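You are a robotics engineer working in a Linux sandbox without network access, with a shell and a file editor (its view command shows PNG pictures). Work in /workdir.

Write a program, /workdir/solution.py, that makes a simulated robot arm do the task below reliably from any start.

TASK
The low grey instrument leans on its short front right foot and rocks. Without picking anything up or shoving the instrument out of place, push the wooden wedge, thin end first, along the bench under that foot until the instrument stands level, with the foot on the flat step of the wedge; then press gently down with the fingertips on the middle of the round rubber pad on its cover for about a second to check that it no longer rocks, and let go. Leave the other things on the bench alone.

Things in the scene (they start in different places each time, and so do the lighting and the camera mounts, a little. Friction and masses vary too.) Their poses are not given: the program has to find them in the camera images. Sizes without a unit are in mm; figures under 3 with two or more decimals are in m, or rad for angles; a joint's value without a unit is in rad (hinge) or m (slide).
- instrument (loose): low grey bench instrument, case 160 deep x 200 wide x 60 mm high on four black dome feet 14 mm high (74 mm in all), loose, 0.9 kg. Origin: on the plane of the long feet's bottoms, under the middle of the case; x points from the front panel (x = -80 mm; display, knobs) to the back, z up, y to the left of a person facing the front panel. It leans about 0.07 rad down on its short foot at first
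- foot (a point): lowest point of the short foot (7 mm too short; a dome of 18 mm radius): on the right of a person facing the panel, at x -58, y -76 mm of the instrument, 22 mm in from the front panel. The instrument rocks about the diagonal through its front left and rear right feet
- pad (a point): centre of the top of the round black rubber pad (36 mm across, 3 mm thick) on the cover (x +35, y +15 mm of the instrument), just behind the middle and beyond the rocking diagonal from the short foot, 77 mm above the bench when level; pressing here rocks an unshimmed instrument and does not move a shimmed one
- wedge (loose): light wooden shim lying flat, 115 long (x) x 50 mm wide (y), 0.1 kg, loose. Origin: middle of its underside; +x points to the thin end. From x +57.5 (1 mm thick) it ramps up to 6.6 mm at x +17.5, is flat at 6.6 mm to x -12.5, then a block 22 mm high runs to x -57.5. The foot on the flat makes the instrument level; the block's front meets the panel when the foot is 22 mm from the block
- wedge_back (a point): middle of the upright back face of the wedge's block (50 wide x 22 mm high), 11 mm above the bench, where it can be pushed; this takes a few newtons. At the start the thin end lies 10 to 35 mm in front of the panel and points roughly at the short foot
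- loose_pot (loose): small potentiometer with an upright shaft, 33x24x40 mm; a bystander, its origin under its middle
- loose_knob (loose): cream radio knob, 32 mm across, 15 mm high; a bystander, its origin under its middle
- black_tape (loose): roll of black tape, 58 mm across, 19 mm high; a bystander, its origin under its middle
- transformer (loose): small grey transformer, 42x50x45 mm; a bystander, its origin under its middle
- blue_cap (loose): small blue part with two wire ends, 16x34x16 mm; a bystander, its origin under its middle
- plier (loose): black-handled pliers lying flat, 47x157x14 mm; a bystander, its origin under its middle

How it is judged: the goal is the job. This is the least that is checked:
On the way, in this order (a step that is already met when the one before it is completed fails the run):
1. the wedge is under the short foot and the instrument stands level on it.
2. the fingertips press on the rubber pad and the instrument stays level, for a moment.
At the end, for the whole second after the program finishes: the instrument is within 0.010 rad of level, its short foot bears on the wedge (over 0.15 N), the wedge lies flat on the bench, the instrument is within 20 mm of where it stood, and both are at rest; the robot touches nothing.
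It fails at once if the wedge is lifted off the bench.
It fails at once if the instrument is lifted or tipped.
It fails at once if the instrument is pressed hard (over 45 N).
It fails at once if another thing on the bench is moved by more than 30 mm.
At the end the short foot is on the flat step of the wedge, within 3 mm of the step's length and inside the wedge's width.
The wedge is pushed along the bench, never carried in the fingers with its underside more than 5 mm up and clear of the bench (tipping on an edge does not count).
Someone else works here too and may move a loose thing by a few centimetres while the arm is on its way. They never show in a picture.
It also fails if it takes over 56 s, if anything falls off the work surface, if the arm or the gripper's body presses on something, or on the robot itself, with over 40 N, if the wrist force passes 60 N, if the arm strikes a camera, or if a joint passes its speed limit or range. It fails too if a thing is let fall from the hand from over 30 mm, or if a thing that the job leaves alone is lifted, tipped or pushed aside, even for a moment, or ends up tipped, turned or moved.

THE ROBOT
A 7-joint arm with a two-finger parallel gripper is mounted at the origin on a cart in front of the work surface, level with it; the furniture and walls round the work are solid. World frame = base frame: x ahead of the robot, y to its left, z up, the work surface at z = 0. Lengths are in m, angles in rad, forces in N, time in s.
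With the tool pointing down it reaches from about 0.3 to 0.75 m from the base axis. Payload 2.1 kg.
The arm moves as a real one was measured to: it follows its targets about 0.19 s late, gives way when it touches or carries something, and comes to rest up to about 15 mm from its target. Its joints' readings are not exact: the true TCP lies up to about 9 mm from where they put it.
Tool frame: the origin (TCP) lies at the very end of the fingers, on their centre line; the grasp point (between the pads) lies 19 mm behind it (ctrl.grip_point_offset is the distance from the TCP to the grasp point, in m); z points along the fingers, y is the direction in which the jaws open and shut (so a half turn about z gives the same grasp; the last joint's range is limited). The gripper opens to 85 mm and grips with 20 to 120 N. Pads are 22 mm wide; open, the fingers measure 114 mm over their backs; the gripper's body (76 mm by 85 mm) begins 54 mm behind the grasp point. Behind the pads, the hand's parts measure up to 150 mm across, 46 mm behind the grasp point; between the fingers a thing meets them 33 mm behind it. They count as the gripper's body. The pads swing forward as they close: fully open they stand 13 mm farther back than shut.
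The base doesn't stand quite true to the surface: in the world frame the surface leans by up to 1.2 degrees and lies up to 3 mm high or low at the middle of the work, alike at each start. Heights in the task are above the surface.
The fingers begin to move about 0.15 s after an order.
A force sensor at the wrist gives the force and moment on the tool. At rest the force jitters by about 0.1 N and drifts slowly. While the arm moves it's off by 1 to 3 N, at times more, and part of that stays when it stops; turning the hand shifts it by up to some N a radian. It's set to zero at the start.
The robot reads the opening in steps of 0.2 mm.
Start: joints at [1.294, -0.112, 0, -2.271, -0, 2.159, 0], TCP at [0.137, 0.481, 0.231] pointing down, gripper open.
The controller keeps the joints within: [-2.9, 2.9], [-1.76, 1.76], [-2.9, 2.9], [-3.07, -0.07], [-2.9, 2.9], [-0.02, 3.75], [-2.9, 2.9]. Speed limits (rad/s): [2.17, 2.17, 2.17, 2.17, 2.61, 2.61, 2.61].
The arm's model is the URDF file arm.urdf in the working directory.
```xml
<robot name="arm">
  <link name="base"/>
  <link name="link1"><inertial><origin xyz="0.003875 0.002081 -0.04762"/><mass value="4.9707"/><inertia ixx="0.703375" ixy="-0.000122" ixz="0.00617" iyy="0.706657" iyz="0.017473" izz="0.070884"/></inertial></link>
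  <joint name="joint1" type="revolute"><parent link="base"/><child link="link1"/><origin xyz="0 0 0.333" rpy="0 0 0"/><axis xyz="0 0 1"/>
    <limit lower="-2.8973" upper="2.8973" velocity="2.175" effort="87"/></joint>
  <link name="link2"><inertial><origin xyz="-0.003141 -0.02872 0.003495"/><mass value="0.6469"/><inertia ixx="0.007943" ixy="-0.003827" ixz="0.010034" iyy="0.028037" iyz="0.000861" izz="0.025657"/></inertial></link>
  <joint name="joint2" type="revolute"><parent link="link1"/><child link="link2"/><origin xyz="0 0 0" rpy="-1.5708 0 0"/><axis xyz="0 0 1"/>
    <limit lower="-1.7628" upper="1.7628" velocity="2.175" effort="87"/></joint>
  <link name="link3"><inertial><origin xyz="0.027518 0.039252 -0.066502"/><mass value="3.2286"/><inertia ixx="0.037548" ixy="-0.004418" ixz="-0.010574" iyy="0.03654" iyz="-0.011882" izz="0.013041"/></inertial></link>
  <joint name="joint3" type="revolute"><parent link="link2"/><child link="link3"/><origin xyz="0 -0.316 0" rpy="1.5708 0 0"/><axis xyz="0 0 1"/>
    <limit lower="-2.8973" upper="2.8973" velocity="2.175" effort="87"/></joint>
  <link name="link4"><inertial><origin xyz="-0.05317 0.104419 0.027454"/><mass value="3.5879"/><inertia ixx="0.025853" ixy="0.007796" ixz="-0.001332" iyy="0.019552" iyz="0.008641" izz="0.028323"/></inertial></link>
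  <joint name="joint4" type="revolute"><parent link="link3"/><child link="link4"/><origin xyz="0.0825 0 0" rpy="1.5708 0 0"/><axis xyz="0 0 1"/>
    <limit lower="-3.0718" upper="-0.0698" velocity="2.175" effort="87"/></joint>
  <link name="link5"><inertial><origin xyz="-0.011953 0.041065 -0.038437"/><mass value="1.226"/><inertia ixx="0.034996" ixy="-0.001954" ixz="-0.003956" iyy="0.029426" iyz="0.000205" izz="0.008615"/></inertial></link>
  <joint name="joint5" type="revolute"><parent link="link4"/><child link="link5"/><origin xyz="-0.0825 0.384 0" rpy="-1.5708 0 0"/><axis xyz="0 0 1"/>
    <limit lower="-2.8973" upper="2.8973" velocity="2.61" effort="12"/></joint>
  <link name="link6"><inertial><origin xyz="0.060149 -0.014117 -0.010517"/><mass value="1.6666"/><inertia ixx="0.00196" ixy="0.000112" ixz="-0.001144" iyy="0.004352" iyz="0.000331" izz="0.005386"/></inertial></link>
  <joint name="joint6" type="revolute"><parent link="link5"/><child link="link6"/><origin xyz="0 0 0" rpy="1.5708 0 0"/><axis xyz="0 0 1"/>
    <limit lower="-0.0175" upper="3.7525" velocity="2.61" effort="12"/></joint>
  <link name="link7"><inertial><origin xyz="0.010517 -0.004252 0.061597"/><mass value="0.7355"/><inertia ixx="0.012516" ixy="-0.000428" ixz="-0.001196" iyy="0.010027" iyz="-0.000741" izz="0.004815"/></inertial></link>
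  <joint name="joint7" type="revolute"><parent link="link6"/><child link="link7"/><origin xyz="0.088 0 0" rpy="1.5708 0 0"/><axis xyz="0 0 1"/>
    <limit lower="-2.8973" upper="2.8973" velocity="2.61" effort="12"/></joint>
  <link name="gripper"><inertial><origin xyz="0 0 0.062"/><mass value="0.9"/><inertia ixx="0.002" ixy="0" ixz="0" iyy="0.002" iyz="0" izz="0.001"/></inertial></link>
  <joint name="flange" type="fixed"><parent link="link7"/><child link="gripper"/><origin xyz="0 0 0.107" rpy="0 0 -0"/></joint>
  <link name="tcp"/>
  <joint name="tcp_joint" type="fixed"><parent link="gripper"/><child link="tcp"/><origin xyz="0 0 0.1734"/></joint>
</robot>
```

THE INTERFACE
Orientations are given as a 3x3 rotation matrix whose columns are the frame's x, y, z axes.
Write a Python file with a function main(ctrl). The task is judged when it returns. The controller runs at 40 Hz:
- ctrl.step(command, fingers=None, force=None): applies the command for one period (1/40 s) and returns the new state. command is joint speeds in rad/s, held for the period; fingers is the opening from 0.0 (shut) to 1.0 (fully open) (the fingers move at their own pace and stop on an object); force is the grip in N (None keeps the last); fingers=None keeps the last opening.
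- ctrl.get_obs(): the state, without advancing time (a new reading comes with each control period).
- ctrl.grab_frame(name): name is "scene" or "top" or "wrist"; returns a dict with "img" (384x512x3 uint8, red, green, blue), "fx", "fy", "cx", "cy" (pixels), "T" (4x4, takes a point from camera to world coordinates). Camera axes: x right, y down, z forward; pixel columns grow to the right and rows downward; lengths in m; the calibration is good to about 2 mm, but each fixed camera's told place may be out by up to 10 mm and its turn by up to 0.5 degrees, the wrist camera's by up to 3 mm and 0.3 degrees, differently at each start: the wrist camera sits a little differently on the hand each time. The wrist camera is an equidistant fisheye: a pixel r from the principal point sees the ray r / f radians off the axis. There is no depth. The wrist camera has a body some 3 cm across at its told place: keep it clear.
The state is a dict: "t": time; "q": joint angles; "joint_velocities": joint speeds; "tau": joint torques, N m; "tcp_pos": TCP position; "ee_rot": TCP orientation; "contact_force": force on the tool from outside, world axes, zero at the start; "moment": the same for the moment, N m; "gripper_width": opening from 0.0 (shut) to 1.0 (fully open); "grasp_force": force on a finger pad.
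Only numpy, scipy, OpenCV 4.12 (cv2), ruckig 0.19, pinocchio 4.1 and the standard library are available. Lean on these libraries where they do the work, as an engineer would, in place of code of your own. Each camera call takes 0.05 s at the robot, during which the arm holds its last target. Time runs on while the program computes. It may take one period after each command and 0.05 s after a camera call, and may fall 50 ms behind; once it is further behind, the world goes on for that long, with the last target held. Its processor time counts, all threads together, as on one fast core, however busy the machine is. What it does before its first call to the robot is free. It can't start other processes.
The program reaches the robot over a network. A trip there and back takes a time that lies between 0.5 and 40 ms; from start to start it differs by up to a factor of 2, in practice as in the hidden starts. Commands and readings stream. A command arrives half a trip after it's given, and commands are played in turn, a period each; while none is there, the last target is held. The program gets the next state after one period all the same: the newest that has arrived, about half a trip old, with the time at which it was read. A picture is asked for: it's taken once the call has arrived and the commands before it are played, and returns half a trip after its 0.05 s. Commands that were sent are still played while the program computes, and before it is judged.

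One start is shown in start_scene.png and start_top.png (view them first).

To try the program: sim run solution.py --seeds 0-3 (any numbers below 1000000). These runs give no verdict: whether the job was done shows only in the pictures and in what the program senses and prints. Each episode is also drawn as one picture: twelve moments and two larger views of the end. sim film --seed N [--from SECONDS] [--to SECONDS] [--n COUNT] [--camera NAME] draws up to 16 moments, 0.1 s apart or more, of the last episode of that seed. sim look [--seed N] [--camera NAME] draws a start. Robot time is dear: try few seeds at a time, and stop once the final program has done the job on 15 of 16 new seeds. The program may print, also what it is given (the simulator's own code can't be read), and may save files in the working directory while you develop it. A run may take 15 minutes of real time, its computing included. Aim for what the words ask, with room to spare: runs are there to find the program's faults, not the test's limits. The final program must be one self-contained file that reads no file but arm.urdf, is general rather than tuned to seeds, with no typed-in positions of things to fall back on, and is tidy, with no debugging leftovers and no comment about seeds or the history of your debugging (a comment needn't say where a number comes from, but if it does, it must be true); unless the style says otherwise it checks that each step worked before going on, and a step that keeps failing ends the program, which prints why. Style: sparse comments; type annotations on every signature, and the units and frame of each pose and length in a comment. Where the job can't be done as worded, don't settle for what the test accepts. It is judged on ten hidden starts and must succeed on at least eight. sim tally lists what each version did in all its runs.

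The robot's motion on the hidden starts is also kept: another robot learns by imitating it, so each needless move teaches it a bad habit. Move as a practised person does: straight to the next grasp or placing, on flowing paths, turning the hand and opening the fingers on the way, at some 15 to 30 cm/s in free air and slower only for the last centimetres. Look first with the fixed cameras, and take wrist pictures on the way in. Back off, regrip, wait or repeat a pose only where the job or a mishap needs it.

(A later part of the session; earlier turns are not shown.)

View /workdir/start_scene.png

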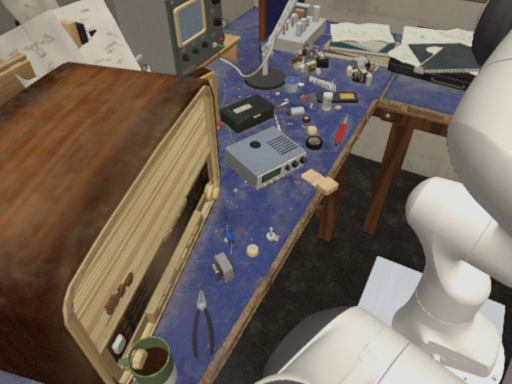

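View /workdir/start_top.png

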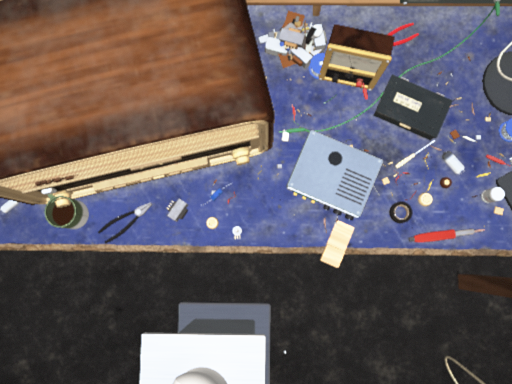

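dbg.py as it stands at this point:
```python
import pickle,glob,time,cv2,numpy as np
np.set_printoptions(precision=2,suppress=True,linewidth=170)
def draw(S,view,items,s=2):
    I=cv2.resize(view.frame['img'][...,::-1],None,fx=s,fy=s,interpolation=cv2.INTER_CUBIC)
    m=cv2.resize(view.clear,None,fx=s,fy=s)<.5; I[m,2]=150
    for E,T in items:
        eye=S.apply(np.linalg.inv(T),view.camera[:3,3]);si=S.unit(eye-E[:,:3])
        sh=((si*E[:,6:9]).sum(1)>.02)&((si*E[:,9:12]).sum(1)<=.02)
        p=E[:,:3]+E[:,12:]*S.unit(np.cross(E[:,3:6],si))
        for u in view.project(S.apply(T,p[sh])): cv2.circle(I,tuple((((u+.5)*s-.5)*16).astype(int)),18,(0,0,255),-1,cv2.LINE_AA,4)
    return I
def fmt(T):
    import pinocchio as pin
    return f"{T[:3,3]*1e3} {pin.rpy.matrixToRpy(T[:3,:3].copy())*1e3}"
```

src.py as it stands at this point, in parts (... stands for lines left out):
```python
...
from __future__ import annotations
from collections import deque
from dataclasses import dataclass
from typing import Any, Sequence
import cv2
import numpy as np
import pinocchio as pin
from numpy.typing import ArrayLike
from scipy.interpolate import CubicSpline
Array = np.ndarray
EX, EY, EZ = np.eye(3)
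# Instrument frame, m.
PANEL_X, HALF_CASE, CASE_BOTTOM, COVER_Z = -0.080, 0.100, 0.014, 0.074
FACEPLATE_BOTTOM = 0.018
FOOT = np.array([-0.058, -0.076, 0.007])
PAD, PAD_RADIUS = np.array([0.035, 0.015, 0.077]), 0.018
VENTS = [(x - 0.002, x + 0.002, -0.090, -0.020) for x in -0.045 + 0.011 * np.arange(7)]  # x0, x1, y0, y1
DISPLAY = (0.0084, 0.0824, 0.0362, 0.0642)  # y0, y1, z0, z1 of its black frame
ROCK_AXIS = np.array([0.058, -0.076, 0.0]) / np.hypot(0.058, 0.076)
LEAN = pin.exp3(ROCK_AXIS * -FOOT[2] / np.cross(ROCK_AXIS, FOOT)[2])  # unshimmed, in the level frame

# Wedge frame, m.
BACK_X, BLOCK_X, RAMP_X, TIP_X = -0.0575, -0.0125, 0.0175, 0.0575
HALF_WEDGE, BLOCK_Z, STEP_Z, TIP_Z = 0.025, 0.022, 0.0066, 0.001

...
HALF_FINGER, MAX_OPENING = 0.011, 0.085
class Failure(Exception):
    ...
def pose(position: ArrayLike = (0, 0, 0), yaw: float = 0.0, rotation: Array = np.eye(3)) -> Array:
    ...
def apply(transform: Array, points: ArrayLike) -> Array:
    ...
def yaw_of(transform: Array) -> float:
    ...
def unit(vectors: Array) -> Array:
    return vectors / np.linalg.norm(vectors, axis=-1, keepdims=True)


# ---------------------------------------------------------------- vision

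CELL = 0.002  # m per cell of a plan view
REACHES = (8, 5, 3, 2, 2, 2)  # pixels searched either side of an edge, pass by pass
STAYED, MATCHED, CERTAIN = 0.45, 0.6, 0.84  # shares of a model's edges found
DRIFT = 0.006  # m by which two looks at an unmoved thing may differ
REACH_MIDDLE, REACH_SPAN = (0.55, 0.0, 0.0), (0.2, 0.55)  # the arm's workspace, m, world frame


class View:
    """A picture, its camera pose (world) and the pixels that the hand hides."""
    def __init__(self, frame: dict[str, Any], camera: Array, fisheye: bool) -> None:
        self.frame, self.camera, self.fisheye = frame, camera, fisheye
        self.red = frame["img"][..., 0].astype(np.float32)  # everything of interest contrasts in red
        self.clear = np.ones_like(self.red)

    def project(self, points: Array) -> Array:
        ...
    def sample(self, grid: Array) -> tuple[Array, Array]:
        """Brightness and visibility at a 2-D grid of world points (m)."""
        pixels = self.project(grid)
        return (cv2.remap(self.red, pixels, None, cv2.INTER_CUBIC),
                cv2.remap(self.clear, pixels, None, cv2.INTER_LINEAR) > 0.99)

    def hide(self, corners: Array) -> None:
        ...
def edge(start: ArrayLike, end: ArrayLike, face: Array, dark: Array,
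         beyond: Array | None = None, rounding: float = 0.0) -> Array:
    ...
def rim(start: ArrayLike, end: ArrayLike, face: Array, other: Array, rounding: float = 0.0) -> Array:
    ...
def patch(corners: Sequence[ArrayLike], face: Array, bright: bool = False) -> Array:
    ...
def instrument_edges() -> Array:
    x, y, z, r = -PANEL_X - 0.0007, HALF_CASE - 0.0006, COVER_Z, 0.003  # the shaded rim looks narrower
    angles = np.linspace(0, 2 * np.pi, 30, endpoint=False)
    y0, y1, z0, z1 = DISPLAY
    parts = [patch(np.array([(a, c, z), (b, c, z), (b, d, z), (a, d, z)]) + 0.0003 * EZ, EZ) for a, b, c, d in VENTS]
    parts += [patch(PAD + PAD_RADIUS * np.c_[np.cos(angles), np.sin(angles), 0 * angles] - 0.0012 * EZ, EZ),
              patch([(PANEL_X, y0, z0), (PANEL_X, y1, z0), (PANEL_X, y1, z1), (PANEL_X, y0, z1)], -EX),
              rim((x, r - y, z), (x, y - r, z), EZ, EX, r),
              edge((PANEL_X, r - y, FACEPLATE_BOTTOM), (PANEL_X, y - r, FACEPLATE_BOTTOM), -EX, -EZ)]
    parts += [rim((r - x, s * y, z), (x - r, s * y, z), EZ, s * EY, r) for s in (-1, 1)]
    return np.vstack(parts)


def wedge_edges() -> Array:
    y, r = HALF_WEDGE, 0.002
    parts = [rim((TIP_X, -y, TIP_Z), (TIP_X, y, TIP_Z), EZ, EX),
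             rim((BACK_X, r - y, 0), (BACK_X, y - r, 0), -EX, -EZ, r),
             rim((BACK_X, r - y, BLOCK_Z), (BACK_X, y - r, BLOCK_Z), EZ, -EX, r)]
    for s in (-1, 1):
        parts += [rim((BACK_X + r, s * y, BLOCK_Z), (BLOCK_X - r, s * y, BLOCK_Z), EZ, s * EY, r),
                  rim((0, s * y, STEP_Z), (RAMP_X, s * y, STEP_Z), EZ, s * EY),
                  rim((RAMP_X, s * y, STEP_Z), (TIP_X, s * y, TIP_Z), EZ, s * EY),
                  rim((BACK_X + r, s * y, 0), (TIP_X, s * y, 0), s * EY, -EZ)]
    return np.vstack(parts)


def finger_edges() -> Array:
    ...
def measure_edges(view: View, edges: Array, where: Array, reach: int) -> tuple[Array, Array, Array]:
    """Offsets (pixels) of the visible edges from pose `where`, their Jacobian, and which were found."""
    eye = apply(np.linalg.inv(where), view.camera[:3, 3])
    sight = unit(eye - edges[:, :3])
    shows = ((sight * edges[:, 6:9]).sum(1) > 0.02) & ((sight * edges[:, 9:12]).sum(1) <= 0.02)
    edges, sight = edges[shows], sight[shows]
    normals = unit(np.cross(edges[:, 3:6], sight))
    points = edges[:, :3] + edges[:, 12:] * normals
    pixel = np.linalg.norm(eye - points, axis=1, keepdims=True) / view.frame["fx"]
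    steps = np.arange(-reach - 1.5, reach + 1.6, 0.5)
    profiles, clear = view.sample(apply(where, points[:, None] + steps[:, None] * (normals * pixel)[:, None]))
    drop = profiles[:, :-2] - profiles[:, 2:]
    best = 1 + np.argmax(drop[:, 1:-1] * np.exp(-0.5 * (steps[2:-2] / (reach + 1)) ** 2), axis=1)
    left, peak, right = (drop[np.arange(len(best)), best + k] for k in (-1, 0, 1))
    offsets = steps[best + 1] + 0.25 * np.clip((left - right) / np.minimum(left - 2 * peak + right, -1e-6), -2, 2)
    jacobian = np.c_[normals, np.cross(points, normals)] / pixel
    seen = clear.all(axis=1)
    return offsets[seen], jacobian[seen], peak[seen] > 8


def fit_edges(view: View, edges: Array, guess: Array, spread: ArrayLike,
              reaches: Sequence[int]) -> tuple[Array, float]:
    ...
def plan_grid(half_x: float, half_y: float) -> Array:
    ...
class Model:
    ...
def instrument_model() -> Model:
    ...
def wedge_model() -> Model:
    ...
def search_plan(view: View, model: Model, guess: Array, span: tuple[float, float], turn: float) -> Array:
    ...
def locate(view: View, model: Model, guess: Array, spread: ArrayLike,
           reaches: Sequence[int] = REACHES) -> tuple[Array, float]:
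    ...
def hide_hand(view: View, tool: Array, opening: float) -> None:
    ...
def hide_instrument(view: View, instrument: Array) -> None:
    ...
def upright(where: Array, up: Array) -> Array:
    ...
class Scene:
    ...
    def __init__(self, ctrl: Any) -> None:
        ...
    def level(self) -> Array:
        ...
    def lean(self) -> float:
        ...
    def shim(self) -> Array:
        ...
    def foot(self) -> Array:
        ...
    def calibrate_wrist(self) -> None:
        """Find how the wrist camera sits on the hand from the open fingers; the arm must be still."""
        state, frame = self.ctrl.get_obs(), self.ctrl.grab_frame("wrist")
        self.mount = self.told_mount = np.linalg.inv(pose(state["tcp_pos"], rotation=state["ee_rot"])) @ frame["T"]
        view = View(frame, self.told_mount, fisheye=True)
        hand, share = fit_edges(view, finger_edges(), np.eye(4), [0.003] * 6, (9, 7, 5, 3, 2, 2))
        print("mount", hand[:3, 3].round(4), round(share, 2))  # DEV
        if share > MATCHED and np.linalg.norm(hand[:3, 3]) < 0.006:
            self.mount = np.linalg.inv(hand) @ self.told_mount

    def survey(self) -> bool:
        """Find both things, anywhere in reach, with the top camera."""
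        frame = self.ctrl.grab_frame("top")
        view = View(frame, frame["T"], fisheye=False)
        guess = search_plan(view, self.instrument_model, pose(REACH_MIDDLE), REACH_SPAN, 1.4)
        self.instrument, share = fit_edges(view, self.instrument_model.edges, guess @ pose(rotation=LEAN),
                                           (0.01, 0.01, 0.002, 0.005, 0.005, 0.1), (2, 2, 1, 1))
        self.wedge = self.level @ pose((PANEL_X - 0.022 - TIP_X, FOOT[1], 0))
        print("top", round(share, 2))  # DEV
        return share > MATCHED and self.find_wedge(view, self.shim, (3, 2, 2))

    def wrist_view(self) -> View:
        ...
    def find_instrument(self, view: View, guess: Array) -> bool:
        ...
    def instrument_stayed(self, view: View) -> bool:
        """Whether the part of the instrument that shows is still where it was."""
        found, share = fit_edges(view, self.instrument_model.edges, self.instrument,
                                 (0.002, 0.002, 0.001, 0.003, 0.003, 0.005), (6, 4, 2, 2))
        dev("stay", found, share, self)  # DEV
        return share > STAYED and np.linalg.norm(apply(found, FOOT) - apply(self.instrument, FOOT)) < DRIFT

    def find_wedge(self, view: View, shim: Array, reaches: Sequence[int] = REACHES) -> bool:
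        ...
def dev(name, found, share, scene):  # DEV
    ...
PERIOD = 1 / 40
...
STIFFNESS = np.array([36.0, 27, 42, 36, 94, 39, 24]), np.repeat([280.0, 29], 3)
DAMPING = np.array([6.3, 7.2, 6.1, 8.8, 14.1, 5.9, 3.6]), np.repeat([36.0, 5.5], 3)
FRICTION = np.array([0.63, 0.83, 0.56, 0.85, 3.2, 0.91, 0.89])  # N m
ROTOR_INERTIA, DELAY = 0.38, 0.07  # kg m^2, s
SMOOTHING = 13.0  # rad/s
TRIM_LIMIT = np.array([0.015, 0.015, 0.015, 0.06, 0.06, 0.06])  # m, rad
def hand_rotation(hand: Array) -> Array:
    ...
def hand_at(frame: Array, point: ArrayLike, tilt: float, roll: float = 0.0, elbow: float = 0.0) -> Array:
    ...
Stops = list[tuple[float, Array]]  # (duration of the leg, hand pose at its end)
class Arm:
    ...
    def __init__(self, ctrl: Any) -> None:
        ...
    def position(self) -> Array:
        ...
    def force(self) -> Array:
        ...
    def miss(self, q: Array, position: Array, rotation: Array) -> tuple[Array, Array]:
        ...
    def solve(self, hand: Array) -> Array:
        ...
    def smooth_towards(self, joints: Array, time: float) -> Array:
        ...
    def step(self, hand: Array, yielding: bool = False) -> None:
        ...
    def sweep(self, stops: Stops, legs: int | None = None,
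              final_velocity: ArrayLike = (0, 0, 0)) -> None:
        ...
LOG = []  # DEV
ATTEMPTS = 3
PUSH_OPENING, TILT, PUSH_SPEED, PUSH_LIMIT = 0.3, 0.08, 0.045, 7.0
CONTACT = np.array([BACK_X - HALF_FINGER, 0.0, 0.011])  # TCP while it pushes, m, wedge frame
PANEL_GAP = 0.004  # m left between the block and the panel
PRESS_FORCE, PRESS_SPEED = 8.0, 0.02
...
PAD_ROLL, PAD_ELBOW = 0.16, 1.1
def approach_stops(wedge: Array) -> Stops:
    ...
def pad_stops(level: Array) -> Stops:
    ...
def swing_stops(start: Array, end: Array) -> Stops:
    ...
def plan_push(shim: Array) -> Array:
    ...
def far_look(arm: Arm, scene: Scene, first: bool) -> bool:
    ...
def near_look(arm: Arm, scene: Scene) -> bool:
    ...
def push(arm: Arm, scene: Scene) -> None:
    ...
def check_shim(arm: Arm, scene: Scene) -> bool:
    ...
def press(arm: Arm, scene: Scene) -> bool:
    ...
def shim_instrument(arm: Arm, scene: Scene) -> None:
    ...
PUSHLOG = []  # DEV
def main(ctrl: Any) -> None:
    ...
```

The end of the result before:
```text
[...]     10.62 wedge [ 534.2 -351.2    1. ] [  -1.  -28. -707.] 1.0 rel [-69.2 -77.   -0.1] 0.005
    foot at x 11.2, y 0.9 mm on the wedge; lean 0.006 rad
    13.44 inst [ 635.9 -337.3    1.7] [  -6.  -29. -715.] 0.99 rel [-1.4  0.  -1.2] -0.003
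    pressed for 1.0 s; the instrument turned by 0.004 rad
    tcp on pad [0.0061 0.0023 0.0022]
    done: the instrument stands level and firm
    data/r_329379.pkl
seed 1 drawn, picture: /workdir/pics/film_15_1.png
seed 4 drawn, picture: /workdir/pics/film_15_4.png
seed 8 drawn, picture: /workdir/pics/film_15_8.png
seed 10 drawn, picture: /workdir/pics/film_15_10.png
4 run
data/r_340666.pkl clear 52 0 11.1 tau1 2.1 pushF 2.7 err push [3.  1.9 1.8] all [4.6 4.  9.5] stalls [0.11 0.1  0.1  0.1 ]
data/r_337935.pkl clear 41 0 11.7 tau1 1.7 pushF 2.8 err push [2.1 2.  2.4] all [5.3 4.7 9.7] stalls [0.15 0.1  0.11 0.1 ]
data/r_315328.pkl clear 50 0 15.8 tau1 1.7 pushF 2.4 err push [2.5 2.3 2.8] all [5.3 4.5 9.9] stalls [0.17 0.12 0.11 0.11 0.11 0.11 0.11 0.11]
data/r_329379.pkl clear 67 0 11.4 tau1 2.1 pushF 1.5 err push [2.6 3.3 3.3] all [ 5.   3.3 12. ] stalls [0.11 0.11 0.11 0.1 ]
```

```bash
cd /workdir; cat > replay.py <<'E'
import sys,importlib,io,contextlib
import src as S
from dbg import *
class C:
    def __init__(s,F): s.F=F;s.i=-1
    def get_obs(s): return s.F[max(s.i,0)][1]
    def grab_frame(s,n): s.i+=1;return s.F[s.i][2]
def start(n):
    F=pickle.load(open(n,'rb'))[0];sc=S.Scene(C(F));sc.calibrate_wrist();sc.survey();return sc
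if __name__=='__main__':
  out=[]
  for n in sys.argv[1:]:
    sc=start(n);v=sc.wrist_view();sh=sc.shim;sc.find_instrument(v,sc.instrument);sc.up=sc.instrument[:3,:3]@S.LEAN[2];sc.find_wedge(v,sh)
    a=draw(S,v,[(sc.wedge_model.edges,sc.wedge)],4)[300:1000,800:1300]
    v=sc.wrist_view();sc.find_wedge(v,sc.shim);b=draw(S,v,[(sc.wedge_model.edges,sc.wedge)],4)[650:1350,850:1350]
    out.append(np.hstack([a,b,cv2.cvtColor(cv2.resize(v.red,None,fx=4,fy=4)[650:1350,850:1350].astype('u1'),8)]))
  cv2.imwrite('m.png',np.vstack(out))
E
python replay.py data/r_315328.pkl data/r_337935.pkl
```

View /workdir/m.png

```text
mount [ 0.  0. -0.] 0.93
top 0.87
0.15 wedge [ 418.9 -309.7    0.8] [   0.    0. -377.] 0.95 rel [-150.6  -79.9    0. ] -0.049
4.12 inst [ 594.  -283.6    4.9] [  35.  -83. -330.] 0.99 rel [6.7 1.3 4.1] -0.003
4.12 wedge [ 432.2 -313.3    2.8] [ -10.  -23. -392.] 0.86 rel [-143.5  -80.6    0.1] -0.062
5.12 wedge [ 425.3 -309.     2.6] [ -10.  -23. -388.] 0.84 rel [-151.4  -78.7    0.2] -0.059
mount [ 0.  0. -0.] 1.0
top 0.87
0.13 wedge [ 415.7 -304.9    0.5] [  -0.   -0. -268.] 1.0 rel [-163.1  -78.8    0. ] -0.039
4.12 inst [ 607.8 -287.     4. ] [  29.  -82. -228.] 0.99 rel [ 19.9 -17.6   3.5] 0.001
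4.12 wedge [ 429.4 -326.5    1.8] [ -15.  -23. -278.] 0.88 rel [-164.9  -78.9    0.1] -0.05
5.09 wedge [ 428.4 -324.4    2. ] [ -16.  -23. -273.] 0.88 rel [-166.3  -77.     0.4] -0.045
```

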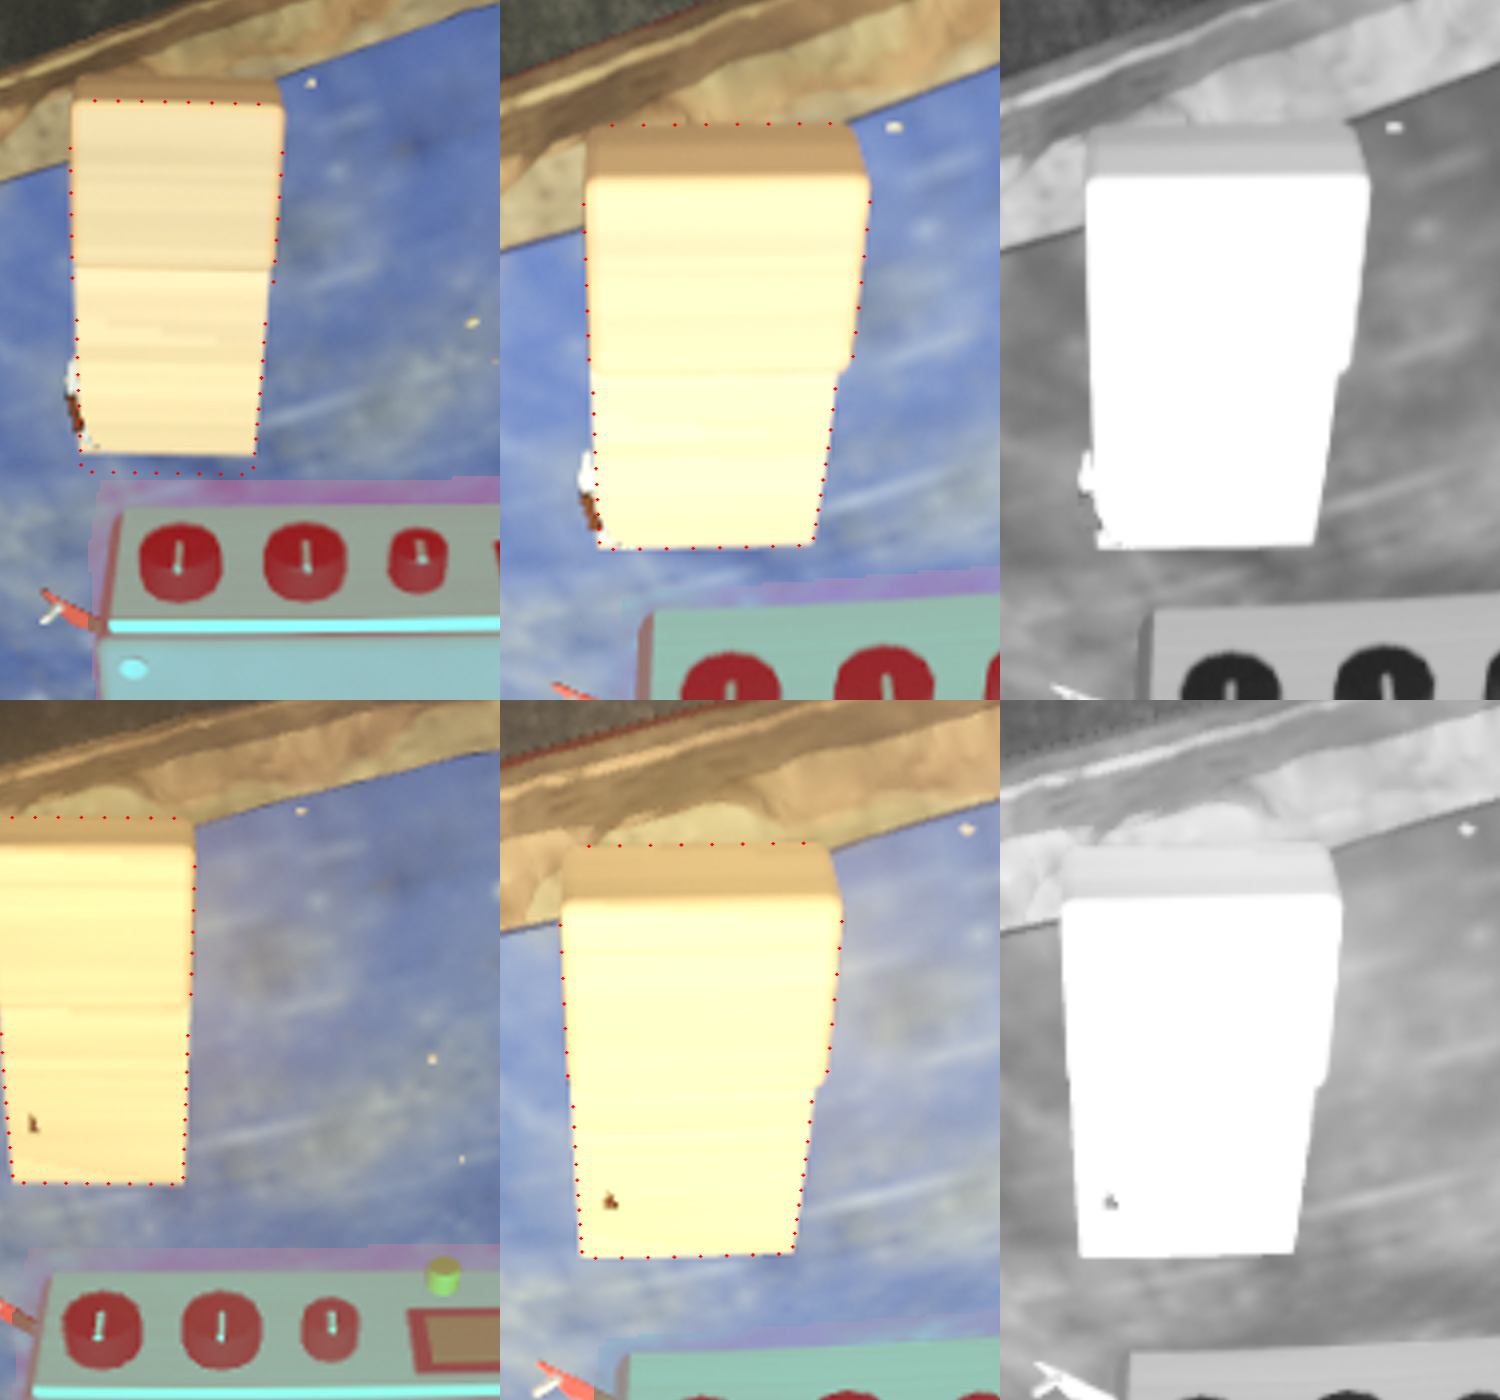

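```bash
cd /workdir; python - <<'E'
s=open('src.py').read()
s=s.replace('''self.red = frame["img"][..., 0].astype(np.float32)  # everything of interest contrasts in red
        self.clear = np.ones_like(self.red)''','''self.grey = frame["img"].astype(np.float32) @ np.float32([0.6, 0.4, 0.0])  # dims the blue bench
        self.clear = np.ones_like(self.grey)''').replace("cv2.remap(self.red","cv2.remap(self.grey")
s=s.replace('''             rim((BACK_X, r - y, BLOCK_Z), (BACK_X, y - r, BLOCK_Z), EZ, -EX, r)]''','''             rim((BACK_X, r - y, BLOCK_Z), (BACK_X, y - r, BLOCK_Z), EZ, -EX, r),
             edge((BACK_X + r / 4, r - y, BLOCK_Z - r / 4), (BACK_X + r / 4, y - r, BLOCK_Z - r / 4), -EX, -EZ)]''')
s=s.replace("drop = profiles[:, :-2] - profiles[:, 2:]","drop = (profiles[:, :-2] - profiles[:, 2:]) * (clear[:, :-2] & clear[:, 2:])")
s=s.replace("seen = clear.all(axis=1)","seen = clear[:, np.abs(steps) < 2.1].all(axis=1)")
open('src.py','w').write(s)
E
sed -i 's/v.red/v.grey/' replay.py
cat > stress.py <<'E'
from replay import *
S.dev=lambda *a:None
rng=np.random.default_rng(0)
def pert(T,big):
    a=rng.uniform(0,7);r=rng.uniform(.015,.05) if big else rng.uniform(0,.015)
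    return T@S.pose((r*np.cos(a),r*np.sin(a),0),rng.uniform(-1,1)*(.3 if big else .03))
for n in sorted(glob.glob('data/r_*')):
    with contextlib.redirect_stdout(io.StringIO()): sc=start(n)
    F=sc.ctrl.F
    if len(F)<6: continue
    line=n[7:13]
    for k in (2,3,len(F)-2):
        def view(): sc.ctrl.i=k-1;return sc.wrist_view()
        sh=sc.shim
        if k!=3:
            sc.find_instrument(view(),sc.instrument if k==2 else sc.level);I=sc.instrument
            if k==2: sc.up=I[:3,:3]@S.LEAN[2]
            else: sh=S.pose((-.0715,-.078,0))
            bad=rej=0;v=view()
            for i in range(16):
                sc.instrument=I;ok=sc.find_instrument(v,pert(I,i%2 and k==2));rej+=not ok;bad+=ok and np.linalg.norm((sc.instrument-I)[:3,3])>.001
            sc.instrument=I;line+=f' | I {bad}/{rej}'
        else:
            v=view();I=sc.instrument;st=sc.instrument_stayed(v);fa=0
            for i in range(30): sc.instrument=pert(I,1) if i%2 else S.pose(np.r_[S.unit(rng.normal(size=2))*.025,0])@I;fa+=sc.instrument_stayed(v)
            sc.instrument=I;line+=f' | stay {st} missed {fa}'
        v=view();sc.find_wedge(v,sh);W=sc.wedge;sh=sc.shim;share=S.fit_edges(v,sc.wedge_model.edges,W,[.001]*6,(2,))[1];bad=rej=0;mx=0
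        for i in range(24):
            ok=sc.find_wedge(v,pert(sh,i%2 and k<4));rej+=not ok;d=np.linalg.norm((sc.wedge-W)[:3,3]);bad+=ok and d>.0015;mx=max(mx,d*ok)
        sc.wedge=W;line+=f' W {sh[0,3]*1e3:.1f} {share:.2f} {bad}/{rej} {mx*1e3:.0f}'
    print(line)
E
python stress.py
```

```text
315147 | I 0/0 W -155.2 0.83 0/0 0 | stay True missed 4 W -156.7 0.83 0/0 0 | I 0/0 W -69.6 0.72 4/0 2
315328 | I 0/0 W -151.8 0.83 0/0 0 | stay True missed 3 W -153.4 0.71 0/0 0 | I 0/0 W -71.0 0.95 0/0 0
321266 | I 0/0 W -148.3 0.86 0/0 0 | stay True missed 2 W -149.6 0.84 0/0 0 | I 0/0 W -68.6 0.76 0/0 0
329379 | I 0/0 W -160.0 0.86 0/0 0 | stay True missed 4 W -161.6 0.86 0/0 0 | I 0/0 W -69.2 1.00 0/0 0
337669 | I 0/0 W -168.9 0.84 0/0 0 | stay True missed 5 W -170.2 0.81 0/0 1 | I 0/0 W -70.5 0.72 3/0 2
337935 | I 0/0 W -166.4 0.84 0/0 0 | stay True missed 6 W -168.5 0.74 0/0 0 | I 0/0 W -69.9 1.00 0/0 0
340666 | I 0/0 W -157.7 0.88 0/0 0 | stay True missed 2 W -159.8 0.86 0/0 0 | I 0/0 W -69.5 1.00 0/0 0
342360 | I 0/0 W -170.5 0.86 0/0 0 | stay True missed 0 W -171.7 0.84 0/0 0 | I 0/0 W -68.8 0.72 16/0 2
```

```bash
cd /workdir; cat > t10.py <<'E'
from replay import *
S.dev=lambda *a:None
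for n in sorted(glob.glob('data/r_*')):
    with contextlib.redirect_stdout(io.StringIO()): sc=start(n)
    F=sc.ctrl.F
    if len(F)<6: continue
    E=sc.wedge_model.edges;cr=np.isclose(E[:,2],S.BLOCK_Z-.0005);line=''
    for k in (2,3,len(F)-2):
        sc.ctrl.i=k-1;v=sc.wrist_view();sh=sc.shim
        if k!=3: sc.find_instrument(v,sc.instrument if k==2 else sc.level)
        if k==2: sc.up=sc.instrument[:3,:3]@S.LEAN[2]
        if k==3: line+=f" stay {S.fit_edges(v,sc.instrument_model.edges,sc.instrument,(.002,.002,.001,.003,.003,.005),(6,4,2,2))[1]:.2f}"
        if k>3: sh=S.pose((-.0705,-.078,0))
        sc.find_wedge(v,sh);W,_=S.fit_edges(v,E[~cr],sc.wedge,(.01,.01,.001,.003,.003,.1),(2,2,2))
        if k>3 and not ((v.camera[:3,3]-S.apply(W,[S.BACK_X,0,.022]))@W[:3,0]<0):continue
        o,J,f=S.measure_edges(v,E[cr],W,4);line+=f' | {np.median(o/np.linalg.norm(J[:,:3],axis=1))*1e3:.2f} mm {f.mean():.1f}'
    print(n[7:13],line)
E
python t10.py
```

```text
315147  | 1.18 mm 1.0 stay 0.95 | 1.46 mm 1.0
315328  | 1.30 mm 1.0 stay 1.00 | 1.70 mm 1.0
321266  | 1.14 mm 1.0 stay 0.91 | 1.47 mm 1.0
329379  | 1.24 mm 1.0 stay 0.91 | 1.66 mm 1.0
337669  | 1.28 mm 1.0 stay 0.90 | 1.70 mm 1.0
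337935  | 1.28 mm 1.0 stay 0.93 | 1.73 mm 1.0
340666  | 1.07 mm 1.0 stay 1.00 | 1.10 mm 1.0
342360  | 1.37 mm 1.0 stay 0.50 | 1.64 mm 1.0
```

```bash
cd /workdir; python - <<'E'
s=open('src.py').read()
s=s.replace("edge((BACK_X + r / 4, r - y, BLOCK_Z - r / 4), (BACK_X + r / 4, y - r, BLOCK_Z - r / 4), -EX, -EZ)]","edge((BACK_X, r - y, shade), (BACK_X, y - r, shade), -EX, -EZ)]")
s=s.replace("    y, r = HALF_WEDGE, 0.002\n","    y, r, shade = HALF_WEDGE, 0.002, BLOCK_Z - 0.0028  # the back face is shaded below its rounded top\n")
s=s.replace("ROCK_AXIS =","KNOBS = [(-0.0145, 0.049, 0.008), (-0.045, 0.049, 0.0115), (-0.079, 0.049, 0.0115)]  # y, z, radius\nROCK_AXIS =",1)
s=s.replace('''    parts += [rim((r - x, s * y, z), (x - r, s * y, z), EZ, s * EY, r) for s in (-1, 1)]
''','''    parts += [rim((r - x, s * y, z), (x - r, s * y, z), EZ, s * EY, r) for s in (-1, 1)]
    for knob_y, knob_z, radius in KNOBS:
        ring = (PANEL_X, knob_y, knob_z) + radius * np.c_[0 * angles, np.cos(angles), np.sin(angles)]
        parts.append(patch(ring, -EX)[2:13])  # the knob hides the lower part of its base
''')
s=s.replace("0.45, 0.6, 0.84","0.6, 0.6, 0.84").replace("STAYED, MATCHED, CERTAIN = 0.6, 0.6, 0.84","MATCHED, CERTAIN = 0.6, 0.84").replace("share > STAYED","share > MATCHED")
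open('src.py','w').write(s)
E
cat > t11.py <<'E'
from replay import *
S.dev=lambda *a:None
A=[[],[],[]];B=[[],[],[]]
for n in sorted(glob.glob('data/r_*')):
    with contextlib.redirect_stdout(io.StringIO()): sc=start(n)
    E=sc.instrument_model.edges;v=sc.wrist_view();sc.find_instrument(v,sc.instrument);I,_=S.fit_edges(v,E[:-33],sc.instrument,[.01]*3+[.03]*3,(2,2,2))
    for k in range(3):
        e=E[len(E)-33+11*k:][:11];o,J,f=S.measure_edges(v,e,I,4);rad=S.unit(e[:,:3]-(S.PANEL_X,*S.KNOBS[k][:2]))
        if len(o)==11: A[k].append(np.c_[J[:,1:3],(J[:,:3]*rad).sum(1)]);B[k].append(o)
for k in range(3):
    a,b=np.vstack(A[k]),np.concatenate(B[k]);x=np.linalg.lstsq(a,b,rcond=None)[0];print((S.KNOBS[k]+x)*1e3,np.std(a@x-b))
E
python t11.py
```

```text
[-14.84  52.91   6.46] 0.1465569219842249
[-44.99  53.21   9.36] 0.1791839465972615
[-78.01  52.93   9.66] 0.15024416017989994
```

```bash
cd /workdir; sed -i 's/^KNOBS = .*/KNOBS = [(-0.0148, 0.053, 0.0065), (-0.045, 0.053, 0.0095), (-0.078, 0.053, 0.0096)]  # y, z, radius of their tops/' src.py; sed -i 's/  # y, z, radius of their tops/  # upper outlines: y, z, r/' src.py; python t11.py; python t10.py 2>&1 | grep -o 'stay [0-9.]*' | tr '\n' ' '; python stress.py
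```

```text
[-14.84  52.37   6.99] 0.11800394493259918
[-45.01  54.01   9.09] 0.8898722600837597
[-78.17  53.62   9.45] 0.7803830525614898
315147 | I 0/0 W -155.1 0.97 0/0 0 | stay True missed 0 W -156.7 0.97 0/0 0 | I 1/0 W -71.6 0.72 2/0 2
315328 | I 0/0 W -150.5 0.84 0/0 0 | stay True missed 0 W -151.5 0.86 0/0 0 | I 0/0 W -71.1 0.95 0/0 0
321266 | I 0/0 W -148.2 1.00 0/0 0 | stay True missed 0 W -149.6 0.98 0/0 0 | I 0/0 W -70.4 0.72 0/0 1
329379 | I 0/0 W -159.9 1.00 0/0 0 | stay True missed 0 W -161.6 1.00 0/0 0 | I 0/0 W -69.7 1.00 0/0 0
337669 | I 0/0 W -168.9 0.98 0/0 0 | stay False missed 0 W -170.3 0.95 0/0 0 | I 0/0 W -71.9 0.74 0/0 0
337935 | I 0/0 W -165.0 0.90 0/0 0 | stay True missed 0 W -166.4 0.90 0/0 0 | I 0/0 W -70.4 1.00 0/0 0
340666 | I 0/0 W -157.5 1.00 0/0 0 | stay True missed 0 W -159.6 1.00 0/0 0 | I 0/0 W -69.8 1.00 0/0 0
342360 | I 0/0 W -170.6 1.00 0/0 0 | stay True missed 0 W -171.7 0.98 0/0 0 | I 0/0 W -70.6 0.72 16/0 2
```

```bash
cd /workdir; cat > t12.py <<'E'
from replay import *
out=[]
for n in ('337669','342360','321266'):
    with contextlib.redirect_stdout(io.StringIO()): sc=start(f'data/r_{n}.pkl')
    E=sc.instrument_model.edges;v=sc.wrist_view();sc.find_instrument(v,sc.instrument);a=draw(S,v,[(E,sc.instrument)],3)[560:860,660:1360]
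    v=sc.wrist_view();sc.instrument_stayed(v);T,_=S.fit_edges(v,E,sc.instrument,(.002,.002,.001,.003,.003,.005),(6,4,2,2));o,J,f=S.measure_edges(v,E,T,2);print(np.round(np.where(f,o,9),1))
    out.append(np.hstack([a,draw(S,v,[(E,T)],3)[800:1100,660:1360]]))
cv2.imwrite('m.png',np.vstack(out))
E
python t12.py
```

View /workdir/m.png

```text
4.39 inst [ 585.  -327.3    4.3] [  32.  -83. -297.] 0.99 rel [ 8.4 -5.6  3.6] -0.001
5.37 stay [ 584.8 -325.3    4.2] [  31.  -83. -297.] 0.47 rel [-0.9  1.9 -0.1] -0.001
[-0.   0.1 -0.2  0.5  0.1  0.   0.2 -0.8  9.  -0.3  0.1 -0.1 -0.3 -0.4 -0.6 -0.1 -0.  -0.1  0.1  0.4  0.1  0.1 -0.1  0.2  0.   0.4 -2.5  1.6  0.4  9.   9.   9.   9.
  9.   9.   9.   9.   9.   9.   9.   9.   9.   9.   9.   9.   9.   9.   9.   9.   9.   0.2  9.   9.   9.   9.   9.   9. ]
4.18 inst [ 577.8 -336.6    5.5] [  35.  -85. -448.] 0.98 rel [5.9 3.1 5. ] 0.0
5.17 stay [ 577.8 -334.8    5.3] [  35.  -86. -449.] 0.79 rel [-0.8  1.6 -0.2] -0.002
[ 0.3  0.2  0.3  0.1 -0.1  9.   9.   9.   9.   9.   9.   1.5  9.   9.   9.  -0.4  9.  -0.2 -0.2 -0.1 -0.1 -0.   9.  -0.3 -0.   0.1  0.2  0.3  0.3  0.1  0.5  0.3  0.
 -0.3 -0.1 -0.  -0.  -0.1  0.3 -0.1  0.1  0.3 -0.  -0.1 -0.1 -0.2  0.1  0.1  0.1  0.1  0.1  0.1 -0.1 -0.1 -0.1 -0.4]
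4.07 inst [ 611.1 -327.5    6.3] [  41.  -88. -571.] 0.98 rel [10.8  0.7  5.5] -0.002
5.05 stay [ 610.8 -326.3    6.1] [  41.  -89. -572.] 0.95 rel [-0.9  0.9 -0.2] -0.002
[ 9.   9.  -2.5  0.1 -0.1 -0.1 -0.2 -0.4  0.2  0.3  0.2  0.1  0.5 -0.  -0.3 -0.5 -0.1 -0.  -0.4 -0.5 -0.1 -0.1 -0.1 -0.2  0.  -0.2 -0.2 -0.2 -0.  -0.1 -0.1  0.2  0.1
 -0.1  0.1  0.3  0.4  0.4  0.5  0.5  0.3  0.1  0.1  0.  -0.4 -0.  -0.   0.1  0.4  0.1  0.1  0.1  0.1  0.2 -0.2  0.2  0.3  0.1  0.3  0.2  0.1  0.2 -0.1 -0.3 -0.1 -0.3]
```

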